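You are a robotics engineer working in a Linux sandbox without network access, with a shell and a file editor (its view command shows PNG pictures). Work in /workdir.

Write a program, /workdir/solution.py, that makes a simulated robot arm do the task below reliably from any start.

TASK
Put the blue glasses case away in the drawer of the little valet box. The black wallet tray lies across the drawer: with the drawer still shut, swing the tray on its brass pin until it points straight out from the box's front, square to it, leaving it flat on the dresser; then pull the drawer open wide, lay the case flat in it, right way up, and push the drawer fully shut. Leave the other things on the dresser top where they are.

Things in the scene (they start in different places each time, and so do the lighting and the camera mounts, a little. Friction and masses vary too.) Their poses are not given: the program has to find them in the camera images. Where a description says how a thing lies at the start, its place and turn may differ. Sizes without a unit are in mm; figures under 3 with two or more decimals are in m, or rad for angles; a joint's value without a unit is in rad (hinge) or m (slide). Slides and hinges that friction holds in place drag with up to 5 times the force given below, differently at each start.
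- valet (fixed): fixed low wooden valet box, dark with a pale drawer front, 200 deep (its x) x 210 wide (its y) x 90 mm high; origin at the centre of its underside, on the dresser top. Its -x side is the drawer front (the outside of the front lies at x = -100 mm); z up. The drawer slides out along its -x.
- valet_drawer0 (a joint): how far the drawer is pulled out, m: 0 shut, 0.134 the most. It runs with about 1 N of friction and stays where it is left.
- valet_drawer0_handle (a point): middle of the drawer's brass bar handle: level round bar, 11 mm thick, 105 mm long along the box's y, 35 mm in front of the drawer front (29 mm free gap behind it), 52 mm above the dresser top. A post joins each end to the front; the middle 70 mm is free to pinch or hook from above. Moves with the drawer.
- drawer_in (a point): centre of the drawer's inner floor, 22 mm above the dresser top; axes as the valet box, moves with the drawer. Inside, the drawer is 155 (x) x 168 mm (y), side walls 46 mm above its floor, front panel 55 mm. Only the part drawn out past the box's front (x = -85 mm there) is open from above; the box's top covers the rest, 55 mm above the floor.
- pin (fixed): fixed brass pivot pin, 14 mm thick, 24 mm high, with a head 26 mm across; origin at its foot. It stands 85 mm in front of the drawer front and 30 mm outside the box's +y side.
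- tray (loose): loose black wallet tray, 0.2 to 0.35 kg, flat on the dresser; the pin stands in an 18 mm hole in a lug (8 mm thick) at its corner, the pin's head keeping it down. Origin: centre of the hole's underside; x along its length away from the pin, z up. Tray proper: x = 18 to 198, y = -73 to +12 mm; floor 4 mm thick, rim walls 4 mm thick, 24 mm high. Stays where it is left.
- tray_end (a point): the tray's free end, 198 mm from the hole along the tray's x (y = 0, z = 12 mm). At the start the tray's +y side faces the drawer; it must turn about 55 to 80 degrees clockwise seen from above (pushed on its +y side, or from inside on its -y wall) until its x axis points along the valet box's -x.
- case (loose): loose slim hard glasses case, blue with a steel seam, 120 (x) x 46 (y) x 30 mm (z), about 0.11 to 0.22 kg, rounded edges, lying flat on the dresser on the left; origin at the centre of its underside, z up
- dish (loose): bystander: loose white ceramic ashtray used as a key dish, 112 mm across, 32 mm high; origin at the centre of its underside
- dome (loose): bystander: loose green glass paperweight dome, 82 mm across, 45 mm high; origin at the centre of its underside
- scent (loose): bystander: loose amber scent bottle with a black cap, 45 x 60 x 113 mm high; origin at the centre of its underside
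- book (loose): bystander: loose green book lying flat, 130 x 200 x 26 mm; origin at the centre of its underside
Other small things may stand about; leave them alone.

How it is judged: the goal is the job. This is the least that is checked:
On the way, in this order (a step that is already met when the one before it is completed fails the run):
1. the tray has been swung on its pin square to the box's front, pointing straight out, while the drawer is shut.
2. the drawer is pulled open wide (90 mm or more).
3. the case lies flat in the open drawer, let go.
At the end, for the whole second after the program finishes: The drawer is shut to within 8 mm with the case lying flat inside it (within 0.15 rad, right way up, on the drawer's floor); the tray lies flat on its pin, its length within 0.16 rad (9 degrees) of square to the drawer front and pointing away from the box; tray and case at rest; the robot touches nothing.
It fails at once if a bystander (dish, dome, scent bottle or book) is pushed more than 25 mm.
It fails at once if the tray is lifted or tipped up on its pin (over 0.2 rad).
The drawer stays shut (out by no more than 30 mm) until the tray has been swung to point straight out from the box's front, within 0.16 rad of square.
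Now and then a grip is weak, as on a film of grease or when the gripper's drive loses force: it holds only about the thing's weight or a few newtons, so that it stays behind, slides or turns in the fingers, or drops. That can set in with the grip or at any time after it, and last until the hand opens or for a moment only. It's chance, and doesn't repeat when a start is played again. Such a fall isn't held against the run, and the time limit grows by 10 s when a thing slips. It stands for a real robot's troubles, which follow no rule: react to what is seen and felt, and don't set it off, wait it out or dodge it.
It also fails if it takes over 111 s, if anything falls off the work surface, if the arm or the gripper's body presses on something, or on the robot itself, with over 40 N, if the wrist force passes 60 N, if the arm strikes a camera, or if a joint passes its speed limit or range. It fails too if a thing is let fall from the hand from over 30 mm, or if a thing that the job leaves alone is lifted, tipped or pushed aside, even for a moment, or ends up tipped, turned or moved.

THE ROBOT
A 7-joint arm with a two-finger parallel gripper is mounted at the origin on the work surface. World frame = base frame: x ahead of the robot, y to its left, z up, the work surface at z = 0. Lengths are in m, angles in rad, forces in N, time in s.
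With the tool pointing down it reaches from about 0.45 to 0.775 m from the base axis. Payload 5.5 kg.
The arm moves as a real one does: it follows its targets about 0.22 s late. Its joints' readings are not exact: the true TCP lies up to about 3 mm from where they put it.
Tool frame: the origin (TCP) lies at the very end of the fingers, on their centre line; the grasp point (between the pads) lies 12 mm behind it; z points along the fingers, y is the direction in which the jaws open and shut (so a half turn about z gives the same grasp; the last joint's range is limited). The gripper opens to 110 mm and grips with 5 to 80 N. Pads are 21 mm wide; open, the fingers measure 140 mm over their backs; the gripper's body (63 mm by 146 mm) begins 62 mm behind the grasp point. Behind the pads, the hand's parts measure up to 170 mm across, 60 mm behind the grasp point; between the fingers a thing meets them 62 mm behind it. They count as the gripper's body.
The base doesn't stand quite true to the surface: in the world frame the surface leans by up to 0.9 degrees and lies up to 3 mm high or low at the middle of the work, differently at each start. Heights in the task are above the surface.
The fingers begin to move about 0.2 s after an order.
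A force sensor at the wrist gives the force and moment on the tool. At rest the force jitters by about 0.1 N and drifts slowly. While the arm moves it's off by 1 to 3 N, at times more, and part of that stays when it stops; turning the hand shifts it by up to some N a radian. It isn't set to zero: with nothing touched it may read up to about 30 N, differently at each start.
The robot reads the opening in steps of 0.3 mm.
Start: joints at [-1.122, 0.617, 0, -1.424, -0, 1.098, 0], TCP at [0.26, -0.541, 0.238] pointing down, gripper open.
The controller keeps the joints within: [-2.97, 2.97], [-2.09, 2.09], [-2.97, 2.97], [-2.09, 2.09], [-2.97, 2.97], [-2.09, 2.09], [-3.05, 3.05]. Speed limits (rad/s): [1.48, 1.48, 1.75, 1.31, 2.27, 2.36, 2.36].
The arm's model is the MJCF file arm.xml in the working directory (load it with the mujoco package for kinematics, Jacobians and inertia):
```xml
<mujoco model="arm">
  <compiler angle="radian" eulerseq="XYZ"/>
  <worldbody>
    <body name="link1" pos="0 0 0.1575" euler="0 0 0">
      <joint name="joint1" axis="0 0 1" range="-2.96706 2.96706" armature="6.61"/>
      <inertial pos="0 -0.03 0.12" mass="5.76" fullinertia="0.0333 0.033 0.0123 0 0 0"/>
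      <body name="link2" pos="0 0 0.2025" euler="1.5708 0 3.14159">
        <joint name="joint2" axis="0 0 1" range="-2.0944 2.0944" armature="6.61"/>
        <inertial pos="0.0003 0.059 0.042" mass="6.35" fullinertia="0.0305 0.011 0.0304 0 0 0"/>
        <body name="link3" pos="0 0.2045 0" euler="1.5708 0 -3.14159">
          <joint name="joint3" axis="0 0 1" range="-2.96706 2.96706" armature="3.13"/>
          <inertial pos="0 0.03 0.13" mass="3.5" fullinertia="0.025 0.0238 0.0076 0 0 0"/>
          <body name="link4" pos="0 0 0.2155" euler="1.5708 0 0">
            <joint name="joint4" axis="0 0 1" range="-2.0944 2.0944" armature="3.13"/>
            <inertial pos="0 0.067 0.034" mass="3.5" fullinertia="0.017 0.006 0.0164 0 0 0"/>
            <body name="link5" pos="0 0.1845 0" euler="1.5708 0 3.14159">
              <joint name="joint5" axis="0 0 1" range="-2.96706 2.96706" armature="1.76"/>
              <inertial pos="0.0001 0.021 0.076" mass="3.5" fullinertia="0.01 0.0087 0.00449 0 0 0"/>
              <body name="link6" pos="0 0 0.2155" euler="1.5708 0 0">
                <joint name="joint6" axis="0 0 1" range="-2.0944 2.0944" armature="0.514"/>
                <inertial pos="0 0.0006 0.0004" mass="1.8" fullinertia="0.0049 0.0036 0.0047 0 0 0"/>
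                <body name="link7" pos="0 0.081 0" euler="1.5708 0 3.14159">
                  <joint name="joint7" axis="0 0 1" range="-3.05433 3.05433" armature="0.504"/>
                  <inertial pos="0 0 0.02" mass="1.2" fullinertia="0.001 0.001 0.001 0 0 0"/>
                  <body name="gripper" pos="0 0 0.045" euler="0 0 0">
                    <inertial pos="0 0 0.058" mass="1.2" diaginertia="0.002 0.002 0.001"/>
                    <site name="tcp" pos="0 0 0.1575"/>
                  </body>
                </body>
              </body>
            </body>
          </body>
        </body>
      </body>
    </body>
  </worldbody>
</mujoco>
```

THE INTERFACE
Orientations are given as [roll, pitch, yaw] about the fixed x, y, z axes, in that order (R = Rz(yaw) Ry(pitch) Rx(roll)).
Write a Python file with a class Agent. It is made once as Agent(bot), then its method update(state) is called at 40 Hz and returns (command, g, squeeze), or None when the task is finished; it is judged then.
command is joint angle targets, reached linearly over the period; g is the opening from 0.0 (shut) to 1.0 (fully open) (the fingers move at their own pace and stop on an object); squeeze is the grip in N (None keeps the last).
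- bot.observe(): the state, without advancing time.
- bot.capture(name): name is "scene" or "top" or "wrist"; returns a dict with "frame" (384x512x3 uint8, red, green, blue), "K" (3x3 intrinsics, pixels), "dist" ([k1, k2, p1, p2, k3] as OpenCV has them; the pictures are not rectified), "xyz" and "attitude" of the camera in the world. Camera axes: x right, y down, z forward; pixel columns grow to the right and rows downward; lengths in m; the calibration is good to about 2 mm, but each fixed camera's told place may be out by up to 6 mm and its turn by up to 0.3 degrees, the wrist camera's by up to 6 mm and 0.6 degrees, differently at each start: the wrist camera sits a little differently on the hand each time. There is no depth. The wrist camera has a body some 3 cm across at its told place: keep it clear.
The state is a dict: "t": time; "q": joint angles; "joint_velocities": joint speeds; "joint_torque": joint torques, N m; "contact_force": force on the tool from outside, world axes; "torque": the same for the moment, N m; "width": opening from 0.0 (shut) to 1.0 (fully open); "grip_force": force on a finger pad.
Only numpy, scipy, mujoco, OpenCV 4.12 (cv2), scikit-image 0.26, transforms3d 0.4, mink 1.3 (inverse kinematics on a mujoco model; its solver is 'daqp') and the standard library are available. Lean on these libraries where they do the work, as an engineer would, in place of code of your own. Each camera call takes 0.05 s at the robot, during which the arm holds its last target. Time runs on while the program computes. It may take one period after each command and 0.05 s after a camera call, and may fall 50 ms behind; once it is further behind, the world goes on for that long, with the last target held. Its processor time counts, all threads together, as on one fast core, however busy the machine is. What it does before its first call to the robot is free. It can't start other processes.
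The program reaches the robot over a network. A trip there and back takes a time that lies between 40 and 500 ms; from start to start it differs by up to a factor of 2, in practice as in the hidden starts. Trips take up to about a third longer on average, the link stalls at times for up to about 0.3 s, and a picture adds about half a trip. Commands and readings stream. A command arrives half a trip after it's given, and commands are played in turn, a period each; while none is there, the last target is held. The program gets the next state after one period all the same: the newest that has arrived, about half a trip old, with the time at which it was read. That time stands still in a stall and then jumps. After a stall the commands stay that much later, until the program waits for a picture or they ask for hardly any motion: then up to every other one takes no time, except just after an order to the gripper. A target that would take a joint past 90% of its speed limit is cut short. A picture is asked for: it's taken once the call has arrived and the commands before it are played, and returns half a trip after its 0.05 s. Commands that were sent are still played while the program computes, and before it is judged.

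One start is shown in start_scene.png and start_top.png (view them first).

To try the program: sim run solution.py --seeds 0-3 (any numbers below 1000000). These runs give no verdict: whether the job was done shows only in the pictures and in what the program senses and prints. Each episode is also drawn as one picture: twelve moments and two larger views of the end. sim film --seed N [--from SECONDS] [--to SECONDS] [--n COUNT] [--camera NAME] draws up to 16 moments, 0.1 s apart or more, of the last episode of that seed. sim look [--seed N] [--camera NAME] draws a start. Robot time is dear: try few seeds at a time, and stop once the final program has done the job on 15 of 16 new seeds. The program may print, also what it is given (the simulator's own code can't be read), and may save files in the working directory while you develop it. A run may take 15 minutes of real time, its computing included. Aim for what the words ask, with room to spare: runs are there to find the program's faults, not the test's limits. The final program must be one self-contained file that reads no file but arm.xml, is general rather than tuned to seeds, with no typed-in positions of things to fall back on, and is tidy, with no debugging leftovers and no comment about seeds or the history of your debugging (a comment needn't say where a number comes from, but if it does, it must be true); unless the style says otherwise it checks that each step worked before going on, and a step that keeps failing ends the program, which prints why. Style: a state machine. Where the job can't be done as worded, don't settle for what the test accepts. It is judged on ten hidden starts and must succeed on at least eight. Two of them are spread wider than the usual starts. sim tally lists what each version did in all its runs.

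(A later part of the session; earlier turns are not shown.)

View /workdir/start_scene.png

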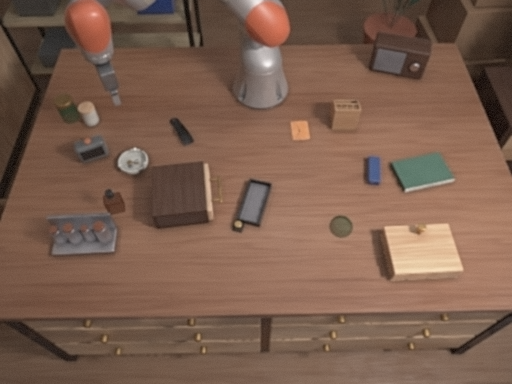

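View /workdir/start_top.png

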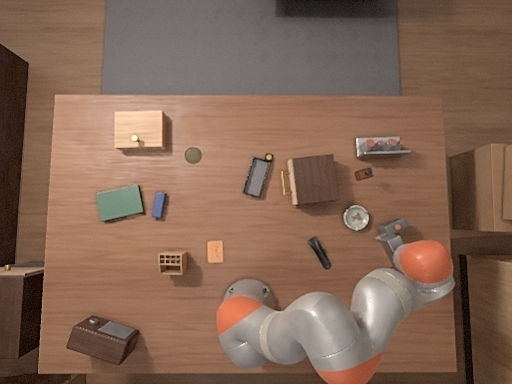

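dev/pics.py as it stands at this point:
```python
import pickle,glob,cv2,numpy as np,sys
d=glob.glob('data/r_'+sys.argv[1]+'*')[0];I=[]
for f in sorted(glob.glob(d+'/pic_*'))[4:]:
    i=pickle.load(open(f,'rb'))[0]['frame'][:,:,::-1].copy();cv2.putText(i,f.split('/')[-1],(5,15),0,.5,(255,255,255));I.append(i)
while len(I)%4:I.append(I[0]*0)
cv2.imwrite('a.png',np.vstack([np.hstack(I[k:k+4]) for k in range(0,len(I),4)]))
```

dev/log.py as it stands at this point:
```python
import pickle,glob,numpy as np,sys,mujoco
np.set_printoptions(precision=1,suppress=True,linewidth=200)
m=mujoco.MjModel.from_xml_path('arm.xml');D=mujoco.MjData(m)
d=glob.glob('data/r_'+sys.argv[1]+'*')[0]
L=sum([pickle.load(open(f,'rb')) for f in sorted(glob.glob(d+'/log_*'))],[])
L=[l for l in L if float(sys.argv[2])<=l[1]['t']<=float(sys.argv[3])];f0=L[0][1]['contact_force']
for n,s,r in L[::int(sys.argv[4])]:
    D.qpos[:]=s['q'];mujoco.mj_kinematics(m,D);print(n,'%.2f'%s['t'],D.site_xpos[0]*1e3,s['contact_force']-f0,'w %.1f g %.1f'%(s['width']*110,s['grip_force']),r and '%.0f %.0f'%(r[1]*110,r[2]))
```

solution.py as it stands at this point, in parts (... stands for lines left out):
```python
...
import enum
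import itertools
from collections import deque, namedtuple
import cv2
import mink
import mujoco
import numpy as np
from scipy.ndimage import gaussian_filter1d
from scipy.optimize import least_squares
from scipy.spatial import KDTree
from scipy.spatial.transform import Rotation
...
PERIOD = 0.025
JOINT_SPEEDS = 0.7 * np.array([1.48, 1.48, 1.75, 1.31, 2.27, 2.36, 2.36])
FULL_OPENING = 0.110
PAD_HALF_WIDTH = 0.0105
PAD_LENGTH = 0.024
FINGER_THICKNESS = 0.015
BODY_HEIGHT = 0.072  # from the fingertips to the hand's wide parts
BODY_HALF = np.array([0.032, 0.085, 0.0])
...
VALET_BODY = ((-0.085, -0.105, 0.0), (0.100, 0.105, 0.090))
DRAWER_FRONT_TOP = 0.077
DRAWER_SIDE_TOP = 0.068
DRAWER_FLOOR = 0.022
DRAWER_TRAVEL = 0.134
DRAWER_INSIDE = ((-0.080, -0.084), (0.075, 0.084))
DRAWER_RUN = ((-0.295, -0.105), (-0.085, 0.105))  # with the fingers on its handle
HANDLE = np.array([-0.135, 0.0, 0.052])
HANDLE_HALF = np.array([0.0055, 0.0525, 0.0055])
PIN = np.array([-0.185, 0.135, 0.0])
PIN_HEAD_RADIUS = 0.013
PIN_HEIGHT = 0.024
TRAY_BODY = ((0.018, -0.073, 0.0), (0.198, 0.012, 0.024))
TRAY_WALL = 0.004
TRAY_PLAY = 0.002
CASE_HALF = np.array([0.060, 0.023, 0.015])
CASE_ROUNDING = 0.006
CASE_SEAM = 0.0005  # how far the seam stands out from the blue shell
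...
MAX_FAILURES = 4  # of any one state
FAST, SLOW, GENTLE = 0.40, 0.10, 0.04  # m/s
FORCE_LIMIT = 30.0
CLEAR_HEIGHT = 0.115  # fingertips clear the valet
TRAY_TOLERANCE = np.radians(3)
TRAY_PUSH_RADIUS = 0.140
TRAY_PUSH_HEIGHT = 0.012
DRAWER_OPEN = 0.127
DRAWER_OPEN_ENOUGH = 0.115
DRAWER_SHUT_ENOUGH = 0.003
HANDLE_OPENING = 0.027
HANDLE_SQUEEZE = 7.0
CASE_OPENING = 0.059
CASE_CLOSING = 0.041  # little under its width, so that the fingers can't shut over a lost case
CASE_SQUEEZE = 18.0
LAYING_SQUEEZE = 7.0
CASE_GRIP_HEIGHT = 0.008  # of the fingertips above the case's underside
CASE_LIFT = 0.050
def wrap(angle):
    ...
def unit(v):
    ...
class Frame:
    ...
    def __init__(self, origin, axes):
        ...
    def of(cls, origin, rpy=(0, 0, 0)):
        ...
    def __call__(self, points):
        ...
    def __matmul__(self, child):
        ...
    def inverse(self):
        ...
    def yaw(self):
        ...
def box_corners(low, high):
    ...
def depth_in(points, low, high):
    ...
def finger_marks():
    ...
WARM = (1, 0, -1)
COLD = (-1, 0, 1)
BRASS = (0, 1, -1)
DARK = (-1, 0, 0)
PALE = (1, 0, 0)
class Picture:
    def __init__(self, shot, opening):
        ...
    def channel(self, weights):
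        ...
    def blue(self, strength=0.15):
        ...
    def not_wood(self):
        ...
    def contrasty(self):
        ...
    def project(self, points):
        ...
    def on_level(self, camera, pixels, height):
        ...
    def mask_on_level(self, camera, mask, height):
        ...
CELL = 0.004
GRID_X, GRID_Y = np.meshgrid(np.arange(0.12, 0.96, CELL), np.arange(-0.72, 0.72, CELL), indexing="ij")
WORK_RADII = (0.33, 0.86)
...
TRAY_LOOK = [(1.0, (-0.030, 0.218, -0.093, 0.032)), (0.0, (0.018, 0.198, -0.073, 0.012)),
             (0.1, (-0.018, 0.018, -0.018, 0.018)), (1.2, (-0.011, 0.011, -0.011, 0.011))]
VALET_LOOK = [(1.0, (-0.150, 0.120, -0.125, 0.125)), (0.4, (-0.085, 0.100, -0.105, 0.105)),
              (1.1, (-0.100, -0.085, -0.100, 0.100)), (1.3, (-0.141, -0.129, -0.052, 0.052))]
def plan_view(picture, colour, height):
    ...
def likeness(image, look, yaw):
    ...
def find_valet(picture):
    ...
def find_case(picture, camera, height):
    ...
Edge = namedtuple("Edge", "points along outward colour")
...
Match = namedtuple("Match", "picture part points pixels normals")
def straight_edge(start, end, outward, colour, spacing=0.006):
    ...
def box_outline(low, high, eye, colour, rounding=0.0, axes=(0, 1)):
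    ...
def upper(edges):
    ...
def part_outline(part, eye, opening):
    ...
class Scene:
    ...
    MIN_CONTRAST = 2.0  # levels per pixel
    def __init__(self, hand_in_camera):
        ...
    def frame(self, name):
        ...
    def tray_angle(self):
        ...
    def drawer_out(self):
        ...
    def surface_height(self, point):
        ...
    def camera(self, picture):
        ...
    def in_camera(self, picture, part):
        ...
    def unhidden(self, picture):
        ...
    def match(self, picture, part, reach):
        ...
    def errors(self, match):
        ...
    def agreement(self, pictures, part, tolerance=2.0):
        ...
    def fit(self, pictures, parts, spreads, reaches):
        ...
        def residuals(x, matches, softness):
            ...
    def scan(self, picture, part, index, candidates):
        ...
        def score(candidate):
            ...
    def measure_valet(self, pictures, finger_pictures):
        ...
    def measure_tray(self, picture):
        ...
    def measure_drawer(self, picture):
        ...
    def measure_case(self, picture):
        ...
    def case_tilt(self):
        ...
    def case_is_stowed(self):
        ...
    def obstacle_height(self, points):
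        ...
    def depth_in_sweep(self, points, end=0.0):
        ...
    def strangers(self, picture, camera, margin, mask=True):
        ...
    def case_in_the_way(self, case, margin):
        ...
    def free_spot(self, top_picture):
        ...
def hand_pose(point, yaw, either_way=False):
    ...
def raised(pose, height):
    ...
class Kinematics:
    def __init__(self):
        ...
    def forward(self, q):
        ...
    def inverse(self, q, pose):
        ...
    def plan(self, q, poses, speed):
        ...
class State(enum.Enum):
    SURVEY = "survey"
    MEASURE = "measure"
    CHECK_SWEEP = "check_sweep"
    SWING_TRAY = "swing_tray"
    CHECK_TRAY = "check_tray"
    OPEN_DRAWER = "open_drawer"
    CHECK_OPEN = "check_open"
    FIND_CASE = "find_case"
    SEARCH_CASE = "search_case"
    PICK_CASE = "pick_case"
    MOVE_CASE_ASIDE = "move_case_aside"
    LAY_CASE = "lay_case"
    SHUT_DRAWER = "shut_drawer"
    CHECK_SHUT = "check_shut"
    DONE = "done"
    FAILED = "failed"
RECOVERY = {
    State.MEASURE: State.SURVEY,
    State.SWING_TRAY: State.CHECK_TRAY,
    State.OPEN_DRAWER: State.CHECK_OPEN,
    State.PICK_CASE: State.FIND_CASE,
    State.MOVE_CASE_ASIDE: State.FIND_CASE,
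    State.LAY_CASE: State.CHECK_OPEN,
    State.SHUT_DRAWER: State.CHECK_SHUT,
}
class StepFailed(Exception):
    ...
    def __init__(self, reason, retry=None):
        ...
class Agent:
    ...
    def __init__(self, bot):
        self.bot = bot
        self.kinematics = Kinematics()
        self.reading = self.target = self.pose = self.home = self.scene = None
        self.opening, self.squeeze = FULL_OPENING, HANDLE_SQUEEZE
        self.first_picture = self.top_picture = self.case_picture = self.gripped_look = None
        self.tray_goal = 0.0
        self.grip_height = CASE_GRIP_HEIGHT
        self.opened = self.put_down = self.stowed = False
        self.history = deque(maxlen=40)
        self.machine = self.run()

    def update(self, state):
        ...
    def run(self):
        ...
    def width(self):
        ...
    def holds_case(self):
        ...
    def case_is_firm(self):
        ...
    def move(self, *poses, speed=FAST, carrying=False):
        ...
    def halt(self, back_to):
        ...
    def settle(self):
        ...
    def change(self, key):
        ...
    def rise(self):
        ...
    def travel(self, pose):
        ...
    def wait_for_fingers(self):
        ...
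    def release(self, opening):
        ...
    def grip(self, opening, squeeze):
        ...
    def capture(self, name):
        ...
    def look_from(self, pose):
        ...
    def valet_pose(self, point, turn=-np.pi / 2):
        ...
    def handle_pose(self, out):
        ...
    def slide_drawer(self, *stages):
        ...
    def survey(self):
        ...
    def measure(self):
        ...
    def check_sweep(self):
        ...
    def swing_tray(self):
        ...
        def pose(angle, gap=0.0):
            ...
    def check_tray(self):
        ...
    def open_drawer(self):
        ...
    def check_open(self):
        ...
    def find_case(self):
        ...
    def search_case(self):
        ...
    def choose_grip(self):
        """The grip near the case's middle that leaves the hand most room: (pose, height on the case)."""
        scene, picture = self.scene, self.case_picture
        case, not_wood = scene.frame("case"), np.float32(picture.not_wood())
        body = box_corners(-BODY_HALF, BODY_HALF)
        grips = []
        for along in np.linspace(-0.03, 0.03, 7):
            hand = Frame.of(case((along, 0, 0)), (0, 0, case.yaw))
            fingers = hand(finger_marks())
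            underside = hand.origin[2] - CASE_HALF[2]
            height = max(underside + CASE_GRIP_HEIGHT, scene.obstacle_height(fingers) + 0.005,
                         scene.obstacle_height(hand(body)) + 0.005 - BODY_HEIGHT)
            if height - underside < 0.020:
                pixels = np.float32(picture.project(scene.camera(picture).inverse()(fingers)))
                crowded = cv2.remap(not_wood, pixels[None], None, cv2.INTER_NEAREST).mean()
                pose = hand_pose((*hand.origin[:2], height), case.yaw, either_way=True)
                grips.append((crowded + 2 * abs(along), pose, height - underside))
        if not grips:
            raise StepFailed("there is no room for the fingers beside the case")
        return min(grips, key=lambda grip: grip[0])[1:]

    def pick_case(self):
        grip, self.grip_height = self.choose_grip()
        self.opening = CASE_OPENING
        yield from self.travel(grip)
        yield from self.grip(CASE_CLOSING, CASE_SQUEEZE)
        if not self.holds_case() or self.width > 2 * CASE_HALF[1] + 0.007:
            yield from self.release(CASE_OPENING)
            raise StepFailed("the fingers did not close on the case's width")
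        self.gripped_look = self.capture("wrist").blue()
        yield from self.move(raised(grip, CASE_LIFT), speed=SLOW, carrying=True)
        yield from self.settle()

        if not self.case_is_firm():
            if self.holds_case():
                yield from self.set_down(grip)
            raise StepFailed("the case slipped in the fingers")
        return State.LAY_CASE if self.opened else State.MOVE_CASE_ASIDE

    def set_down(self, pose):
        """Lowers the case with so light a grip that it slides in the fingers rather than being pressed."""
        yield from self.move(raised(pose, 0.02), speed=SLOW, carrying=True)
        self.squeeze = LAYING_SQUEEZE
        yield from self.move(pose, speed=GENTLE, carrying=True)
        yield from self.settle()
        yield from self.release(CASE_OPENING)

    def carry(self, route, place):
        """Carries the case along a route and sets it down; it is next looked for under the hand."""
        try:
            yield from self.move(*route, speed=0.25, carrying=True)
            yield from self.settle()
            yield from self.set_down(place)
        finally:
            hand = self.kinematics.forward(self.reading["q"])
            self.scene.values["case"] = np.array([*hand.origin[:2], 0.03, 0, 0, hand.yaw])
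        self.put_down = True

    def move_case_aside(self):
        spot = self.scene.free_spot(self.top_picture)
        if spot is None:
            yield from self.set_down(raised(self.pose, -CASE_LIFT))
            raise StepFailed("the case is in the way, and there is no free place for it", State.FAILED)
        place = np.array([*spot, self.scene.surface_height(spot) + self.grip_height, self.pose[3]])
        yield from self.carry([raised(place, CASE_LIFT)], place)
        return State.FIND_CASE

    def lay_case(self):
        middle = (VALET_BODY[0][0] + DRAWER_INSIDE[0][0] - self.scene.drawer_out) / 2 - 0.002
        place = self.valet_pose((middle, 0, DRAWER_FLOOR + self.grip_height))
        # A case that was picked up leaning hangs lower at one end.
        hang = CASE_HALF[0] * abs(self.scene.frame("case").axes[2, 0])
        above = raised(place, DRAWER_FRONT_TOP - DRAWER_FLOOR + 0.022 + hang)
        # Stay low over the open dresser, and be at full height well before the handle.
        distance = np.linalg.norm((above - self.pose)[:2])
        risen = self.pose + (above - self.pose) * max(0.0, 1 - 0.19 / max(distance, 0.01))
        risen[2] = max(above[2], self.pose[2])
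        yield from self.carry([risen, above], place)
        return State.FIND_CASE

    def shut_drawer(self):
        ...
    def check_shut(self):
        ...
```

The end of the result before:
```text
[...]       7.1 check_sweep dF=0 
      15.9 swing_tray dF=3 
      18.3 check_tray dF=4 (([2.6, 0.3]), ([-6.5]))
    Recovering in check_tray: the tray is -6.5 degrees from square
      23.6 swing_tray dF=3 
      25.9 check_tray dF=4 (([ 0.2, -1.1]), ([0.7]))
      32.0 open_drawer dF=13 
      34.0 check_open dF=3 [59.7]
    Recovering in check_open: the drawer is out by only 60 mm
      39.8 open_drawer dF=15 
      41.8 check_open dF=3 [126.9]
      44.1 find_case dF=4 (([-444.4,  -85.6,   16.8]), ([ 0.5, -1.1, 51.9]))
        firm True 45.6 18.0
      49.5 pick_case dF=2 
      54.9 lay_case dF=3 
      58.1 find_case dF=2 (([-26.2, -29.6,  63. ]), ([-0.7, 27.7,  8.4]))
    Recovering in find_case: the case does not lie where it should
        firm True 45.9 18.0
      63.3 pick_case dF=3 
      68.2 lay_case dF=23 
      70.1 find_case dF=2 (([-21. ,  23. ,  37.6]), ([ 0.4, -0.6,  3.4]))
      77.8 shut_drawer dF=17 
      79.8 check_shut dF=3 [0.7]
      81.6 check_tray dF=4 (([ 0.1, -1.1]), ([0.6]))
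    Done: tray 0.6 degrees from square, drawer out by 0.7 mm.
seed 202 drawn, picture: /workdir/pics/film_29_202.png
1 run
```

```bash
cd /workdir; python dev/pics.py 219156; python dev/log.py 219156 65.5 68.3 4
```

View /workdir/a.png

```text
lay_case 65.50 [ 530.3 -197.6  130.5] [0. 0. 0.] w 45.9 g 18.0 41 18
lay_case 65.61 [ 530.3 -197.6  126.3] [0.2 0.4 0.7] w 45.9 g 18.0 41 18
lay_case 65.71 [ 530.4 -197.6  119.3] [0.1 0.4 0.7] w 45.9 g 18.0 41 18
lay_case 65.81 [ 530.4 -197.6  110.5] [ 0.6 -0.4 -0.7] w 45.9 g 18.0 41 18
lay_case 65.91 [ 530.4 -197.6  101. ] [ 1.2 -0.4 -0.8] w 45.9 g 18.0 41 18
lay_case 66.01 [ 530.3 -197.6   91.1] [-11.8  -1.9   8.7] w 45.6 g 17.9 41 18
lay_case 66.09 [ 529.  -197.6   82.7] [-20.4  -1.5   8.5] w 45.6 g 18.0 41 18
lay_case 66.19 [ 528.7 -197.6   72.6] [-20.9  -1.2   6.2] w 45.6 g 18.0 41 18
lay_case 66.31 [ 528.8 -197.6   61.5] [-15.5  -0.7   2.8] w 45.6 g 18.0 41 7
lay_case 66.41 [ 529.2 -197.5   54.2] [-11.5  -0.5   2.5] w 45.6 g 18.0 41 7
lay_case 66.51 [ 529.2 -197.5   50.1] [-10.6  -0.8   2.4] w 45.6 g 7.0 41 7
lay_case 66.61 [ 529.3 -197.5   48.2] [-10.2  -0.7   2.7] w 45.6 g 7.0 41 7
lay_case 66.71 [ 529.3 -197.5   47.3] [-10.2  -0.1   2.7] w 45.6 g 7.0 41 7
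lay_case 66.81 [ 529.3 -197.5   46.2] [-9.9 -0.4  2.7] w 45.6 g 7.0 41 7
lay_case 66.91 [ 529.4 -197.5   44.1] [-9.4 -0.3  2.4] w 45.6 g 7.0 41 7
lay_case 67.01 [ 529.4 -197.5   41.1] [-8.9 -0.3  2.3] w 45.6 g 7.0 41 7
lay_case 67.05 [ 529.5 -197.5   39.6] [-8.3 -0.   2. ] w 45.6 g 7.0 41 7
lay_case 67.21 [ 530.1 -197.6   33.9] [ 0.3 -0.5  3.1] w 45.6 g 7.0 41 7
lay_case 67.30 [ 530.3 -197.6   31.2] [1.1 0.1 1.6] w 45.6 g 7.0 41 7
lay_case 67.37 [ 530.3 -197.6   29.9] [-1.9  1.3 15. ] w 45.6 g 7.0 41 7
lay_case 67.37 [ 530.3 -197.6   29.9] [-1.9  1.3 15. ] w 45.6 g 7.0 41 7
lay_case 67.61 [ 530.5 -197.6   27.9] [-0.9  1.7 14.4] w 45.6 g 7.0 41 7
lay_case 67.71 [ 530.5 -197.6   27.7] [-0.7  1.6 14.4] w 45.6 g 7.0 59 7
lay_case 67.80 [ 530.5 -197.6   27.6] [-1.   1.9 15.5] w 45.6 g 7.0 59 7
lay_case 67.91 [ 530.5 -197.6   27.6] [-1.2  1.9 16.2] w 45.6 g 7.0 59 7
lay_case 68.00 [ 530.5 -197.6   27.6] [-1.3  1.9 16.5] w 45.6 g 7.0 59 7
lay_case 68.11 [ 530.3 -197.6   27.3] [ 0.4 -0.   0.5] w 54.7 g 0.0 59 7
find_case 68.20 [ 530.3 -197.5   27.2] [ 0.5 -0.1  0.8] w 58.3 g 0.0 59 7
find_case 68.30 [ 530.2 -197.5   27.2] [ 0.6 -0.   0.8] w 58.9 g 0.0 59 7
```

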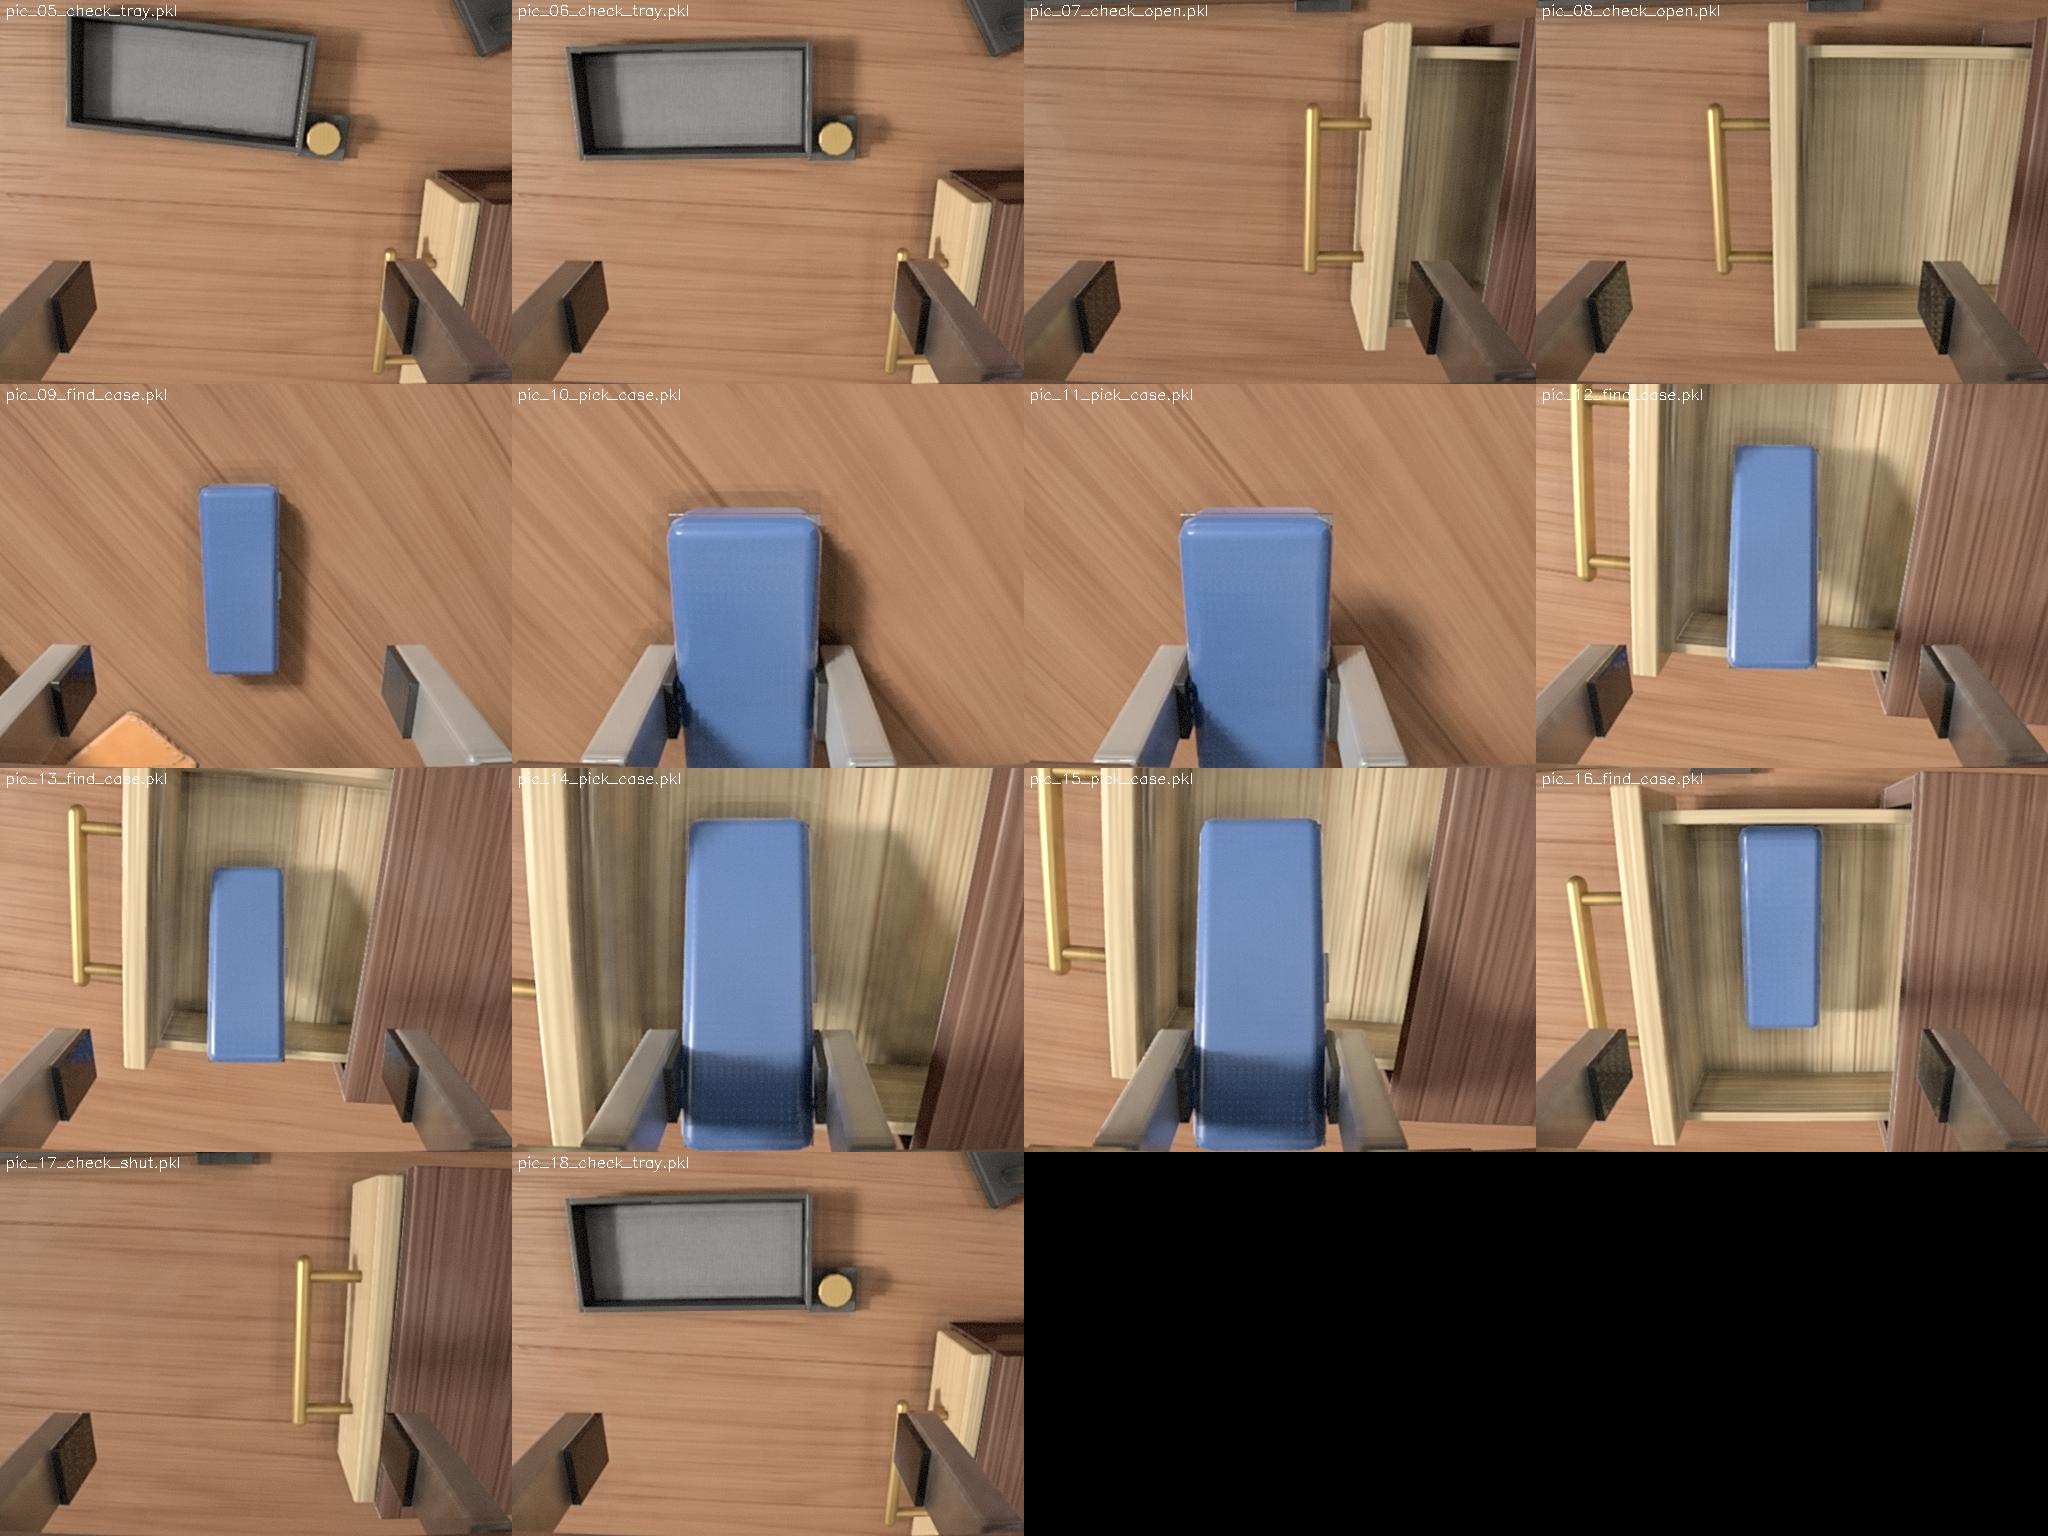

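```bash
cd /workdir; python - <<'E'
def rep(s,a,b):
    assert s.count(a)==1,a
    return s.replace(a,b)
s=open('solution.py').read()
s=rep(s,"        self.grip_height = CASE_GRIP_HEIGHT\n","        self.hold = None  # where the fingertips are, seen from the case's underside, along the hand's x and up\n")
s=rep(s,"(pose, height on the case)","(pose, hold)")
s=rep(s,'''        case, not_wood = scene.frame("case"), np.float32(picture.not_wood())
''','''        case = scene.frame("case")
        on_dresser = case.origin[2] - scene.surface_height(case.origin) < 0.025
        neighbours = np.float32(picture.not_wood() & on_dresser)
''')
s=rep(s,"cv2.remap(not_wood, pixels","cv2.remap(neighbours, pixels")
s=rep(s,"grips.append((crowded + 2 * abs(along), pose, height - underside))","grips.append((crowded + 3 * abs(along), pose, (along * np.cos(pose[3] - case.yaw), height - underside)))")
s=rep(s,"grip, self.grip_height = self.choose_grip()","grip, self.hold = self.choose_grip()")
s=rep(s,"place = np.array([*spot, self.scene.surface_height(spot) + self.grip_height, self.pose[3]])","place = self.holding_at(np.array([*spot, self.scene.surface_height(spot), self.pose[3]]))")
s=rep(s,"place = self.valet_pose((middle, 0, DRAWER_FLOOR + self.grip_height))","place = self.holding_at(self.valet_pose((middle, 0, DRAWER_FLOOR)))")
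s=rep(s,'''    def carry(self, route, place):''','''    def holding_at(self, pose):
        """The hand's pose that puts the middle of the held case's underside at a pose."""
        along, up = self.hold
        return pose + (along * np.cos(pose[3]), along * np.sin(pose[3]), up, 0)

    def carry(self, route, place):''')
open('solution.py','w').write(s)
E
cat > dev/fC.py <<'E'
_B=Agent
class Agent(_B):
    # falls from low in transit; then is left leaning on the drawer's wall; then is gripped off-centre
    k=0;tick=0
    def pick_case(s):
        global CASE_LIFT
        s.k+=1;CASE_LIFT=.022 if s.k==1 else .05
        return (yield from super().pick_case())
    def choose_grip(s):
        p,(a,h)=super().choose_grip();print('    hold',a,h)
        return p,(a,h)
    def lay_case(s):
        if s.k==1:
            p=s.pose+(0.03,-.12,0,.6);yield from s.carry([p],raised(p,-.02))
        return (yield from super().lay_case())
    def carry(s,route,place):
        if s.k==2:
            d=np.r_[s.scene.frame('valet').axes@(0,.052,0),-0.1];route=[route[0],route[1]+d];place=raised(place+d,.048)
        yield from super().carry(route,place)
    def update(s,st):
        r=super().update(st)
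        if r and s.opening==CASE_CLOSING and s.k==1 and s.st=='lay_case':
            s.tick+=1
            if 14<s.tick<26: return r[0],.07/.11,r[2]
        return r
E
cat solution.py dev/dbg.py dev/fC.py > dev/runC.py; sim run dev/runC.py --seeds 201
```

```text
seed 201: ran (92.75 s, 1.44 s of it while the program computed)
  peaks (forces smoothed over 0.04 s; joint_speed as a share of its limit): {'wrist_N': 17.58, 'joint_speed': 0.69}
  printed:
    id 219261_5539
      0.7 survey dF=0 
      7.1 measure dF=4 (([ 1.2,  0.7, -2.1, -0.3, -3. , -9.8]), ([  555.6,  -329.6,    -3.5,    -1. ,    -0.7, -1539.3]), ([70.]))
      7.1 check_sweep dF=0 
      15.4 swing_tray dF=3 
      17.8 check_tray dF=4 (([2.6, 0.6]), ([0.4]))
      24.7 open_drawer dF=16 
      26.7 check_open dF=3 [126.8]
      29.2 find_case dF=4 (([-516.4, -184.5,   15.6]), ([-0. , -2.7, 15.6]))
        hold -0.0 0.008
        firm True 45.6 18.0
      34.1 pick_case dF=3 
      43.8 lay_case dF=17 
      45.7 find_case dF=2 (([-21.1,  -0. ,  33.6]), ([   0. ,    0. , -178.2]))
    Recovering in find_case: the case is not where it was expected
      49.1 search_case dF=4 
      53.8 find_case dF=4 (([-368.6, -124.2,   13.6]), ([-0.5,  1. , 64.4]))
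    Recovering in find_case: the case does not lie where it should
        hold -0.0 0.008
        firm True 45.6 18.0
      59.0 pick_case dF=3 
      64.3 lay_case dF=2 
      67.3 find_case dF=2 (([-26.7,  31. ,  56.6]), ([ -2.1,  23.8, 174.8]))
    Recovering in find_case: the case does not lie where it should
        hold 0.0 0.008
        firm True 45.9 17.9
      72.7 pick_case dF=3 
      77.4 lay_case dF=3 
      79.3 find_case dF=3 (([-21.5,  -0.6,  34.4]), ([ 0.4, -1.3,  2. ]))
      87.3 shut_drawer dF=18 
      89.3 check_shut dF=3 [0.6]
      91.0 check_tray dF=3 (([2.5, 0.7]), ([0.4]))
    Done: tray 0.4 degrees from square, drawer out by 0.6 mm.
seed 201 drawn, picture: /workdir/pics/film_30_201.png
1 run
```

```bash
cd /workdir; python dev/log.py 219261 34 44 8
```

```text
pick_case 34.00 [351.  307.5  25.6] [0. 0. 0.] w 45.6 g 18.0 41 18
lay_case 34.48 [350.9 307.5  26.8] [ 0.   0.2 -0.6] w 45.6 g 18.0 41 18
lay_case 34.68 [350.9 307.5  26.8] [ 0.1  0.2 -0.6] w 45.6 g 18.0 41 18
lay_case 34.89 [351.2 306.5  26.8] [-0.9  1.1 -0.5] w 45.6 g 18.0 41 18
lay_case 35.09 [356.  289.1  26.7] [-0.9  1.5 -0.3] w 45.6 g 18.0 41 18
lay_case 35.29 [366.5 249.8  26.8] [-1.1 -0.2  0.6] w 67.9 g 0.0 41 18
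lay_case 35.49 [376.4 209.4  26.8] [-0.2 -2.1  0.8] w 55.8 g 0.1 41 18
lay_case 35.68 [380.1 191.6  26.8] [-0.3 -0.3 -0.4] w 46.5 g 17.2 41 18
lay_case 35.88 [380.8 188.1  26.8] [-0.4 -0.1 -0.2] w 46.5 g 17.2 41 18
lay_case 36.09 [380.9 187.5  26.8] [-0.4 -0.  -0.2] w 46.5 g 17.2 41 18
lay_case 36.29 [380.9 187.5  26.8] [-0.3 -0.2 -0. ] w 46.5 g 17.2 41 18
lay_case 36.48 [380.9 187.5  26.8] [-0.3 -0.2 -0. ] w 46.5 g 17.2 41 18
lay_case 36.69 [380.9 187.5  26.8] [-0.4 -0.  -0. ] w 47.0 g 6.6 41 7
lay_case 36.88 [380.9 187.5  26.8] [ 0.3 -0.5  1.3] w 45.6 g 6.7 41 7
lay_case 37.08 [381.  187.5  25.7] [-0.9  0.2  2.4] w 45.6 g 7.0 41 7
lay_case 37.28 [381.1 187.7  20.2] [-1.5  1.1 14. ] w 45.6 g 7.0 41 7
lay_case 37.49 [381.1 187.7  12.6] [-2.   1.  14.1] w 45.6 g 7.0 41 7
lay_case 37.68 [381.1 187.7   8.2] [-1.4  1.1 13.7] w 45.6 g 7.0 41 7
lay_case 37.88 [381.1 187.7   7.2] [-1.6  1.  14.4] w 45.6 g 7.0 41 7
lay_case 38.09 [381.1 187.7   7. ] [-1.8  0.9 16.4] w 45.6 g 7.0 59 7
lay_case 38.27 [381.1 187.7   7. ] [-1.8  0.9 15.9] w 45.6 g 7.0 59 7
lay_case 38.49 [380.9 187.5   6.8] [-0.2  0.3  1.1] w 58.9 g 0.0 59 7
lay_case 38.68 [380.9 187.5   6.8] [-0.2  0.3  1.2] w 58.9 g 0.0 59 7
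lay_case 38.88 [381.9 185.5   7.8] [-0.7  1.6  0.3] w 58.9 g 0.0 59 7
lay_case 39.09 [392.3 164.2  18.4] [-0.4  1.9  0.7] w 58.9 g 0.2 59 7
lay_case 39.28 [409.3 128.7  35.9] [-0.5  0.8  0.8] w 58.9 g 0.0 59 7
lay_case 39.49 [429.1  86.3  56.6] [-1.   0.7  1.9] w 58.9 g 0.0 59 7
lay_case 39.69 [447.8  45.6  76.5] [-0.4  0.3  1.8] w 58.9 g 0.0 59 7
lay_case 39.89 [466.8   4.6  94.1] [-0.6  0.1  2.2] w 58.9 g 0.0 59 7
lay_case 40.07 [484.4 -33.5 101.3] [-0.4  0.1  2.5] w 58.9 g 0.0 59 7
lay_case 40.27 [506.  -80.5 103.1] [-0.9  0.5  1.4] w 58.9 g 0.0 59 7
lay_case 40.49 [ 528.6 -129.6  103.4] [ 0.6 -0.8  0.4] w 58.9 g 0.0 59 7
lay_case 40.69 [ 544.9 -166.7  103.4] [ 1.  -2.   1.3] w 58.9 g 0.0 59 7
lay_case 40.89 [ 550.  -179.4  103.3] [ 0.2 -0.5  0.8] w 58.9 g 0.0 59 7
lay_case 41.08 [ 550.8 -181.4  103.4] [0.  0.3 1.6] w 58.9 g 0.0 59 7
lay_case 41.29 [ 551.  -181.7  103.4] [-0.2  0.2  1.4] w 58.9 g 0.0 59 7
lay_case 41.49 [ 551.  -181.8  103.3] [-0.2  0.3  1.6] w 58.9 g 0.0 59 7
lay_case 41.67 [ 551.1 -181.8  100.2] [-0.2  0.2  1.7] w 58.9 g 0.0 59 7
lay_case 41.88 [ 551.2 -181.8   85.8] [0.2 0.4 1.9] w 58.9 g 0.0 59 7
lay_case 42.08 [ 551.2 -181.8   68.2] [-0.5 -0.2  1.4] w 58.9 g 0.0 59 7
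lay_case 42.29 [ 551.  -181.8   51.7] [-0.5  0.4  0.7] w 58.9 g 0.0 59 7
lay_case 42.47 [ 551.  -181.8   47.4] [-0.4  0.6  1. ] w 58.9 g 0.0 59 7
lay_case 42.69 [ 551.  -181.8   44.9] [-0.4  0.1  1.5] w 58.9 g 0.0 59 7
lay_case 42.89 [ 551.1 -181.8   39. ] [-0.2  0.4  1.5] w 58.9 g 0.0 59 7
lay_case 43.09 [ 551.  -181.8   31.7] [0.  0.3 1.6] w 58.9 g 0.0 59 7
lay_case 43.29 [ 551.  -181.8   27.4] [-0.4  0.6  0.9] w 58.9 g 0.0 59 7
lay_case 43.49 [ 551.  -181.8   26.5] [-0.7  0.7  1. ] w 58.9 g 0.0 65 7
lay_case 43.69 [ 551.  -181.8   26.4] [-0.7  0.6  1.3] w 58.9 g 0.0 65 7
find_case 43.88 [ 551.  -181.8   26.4] [-0.7  0.6  1.3] w 64.2 g 0.0 65 7
```

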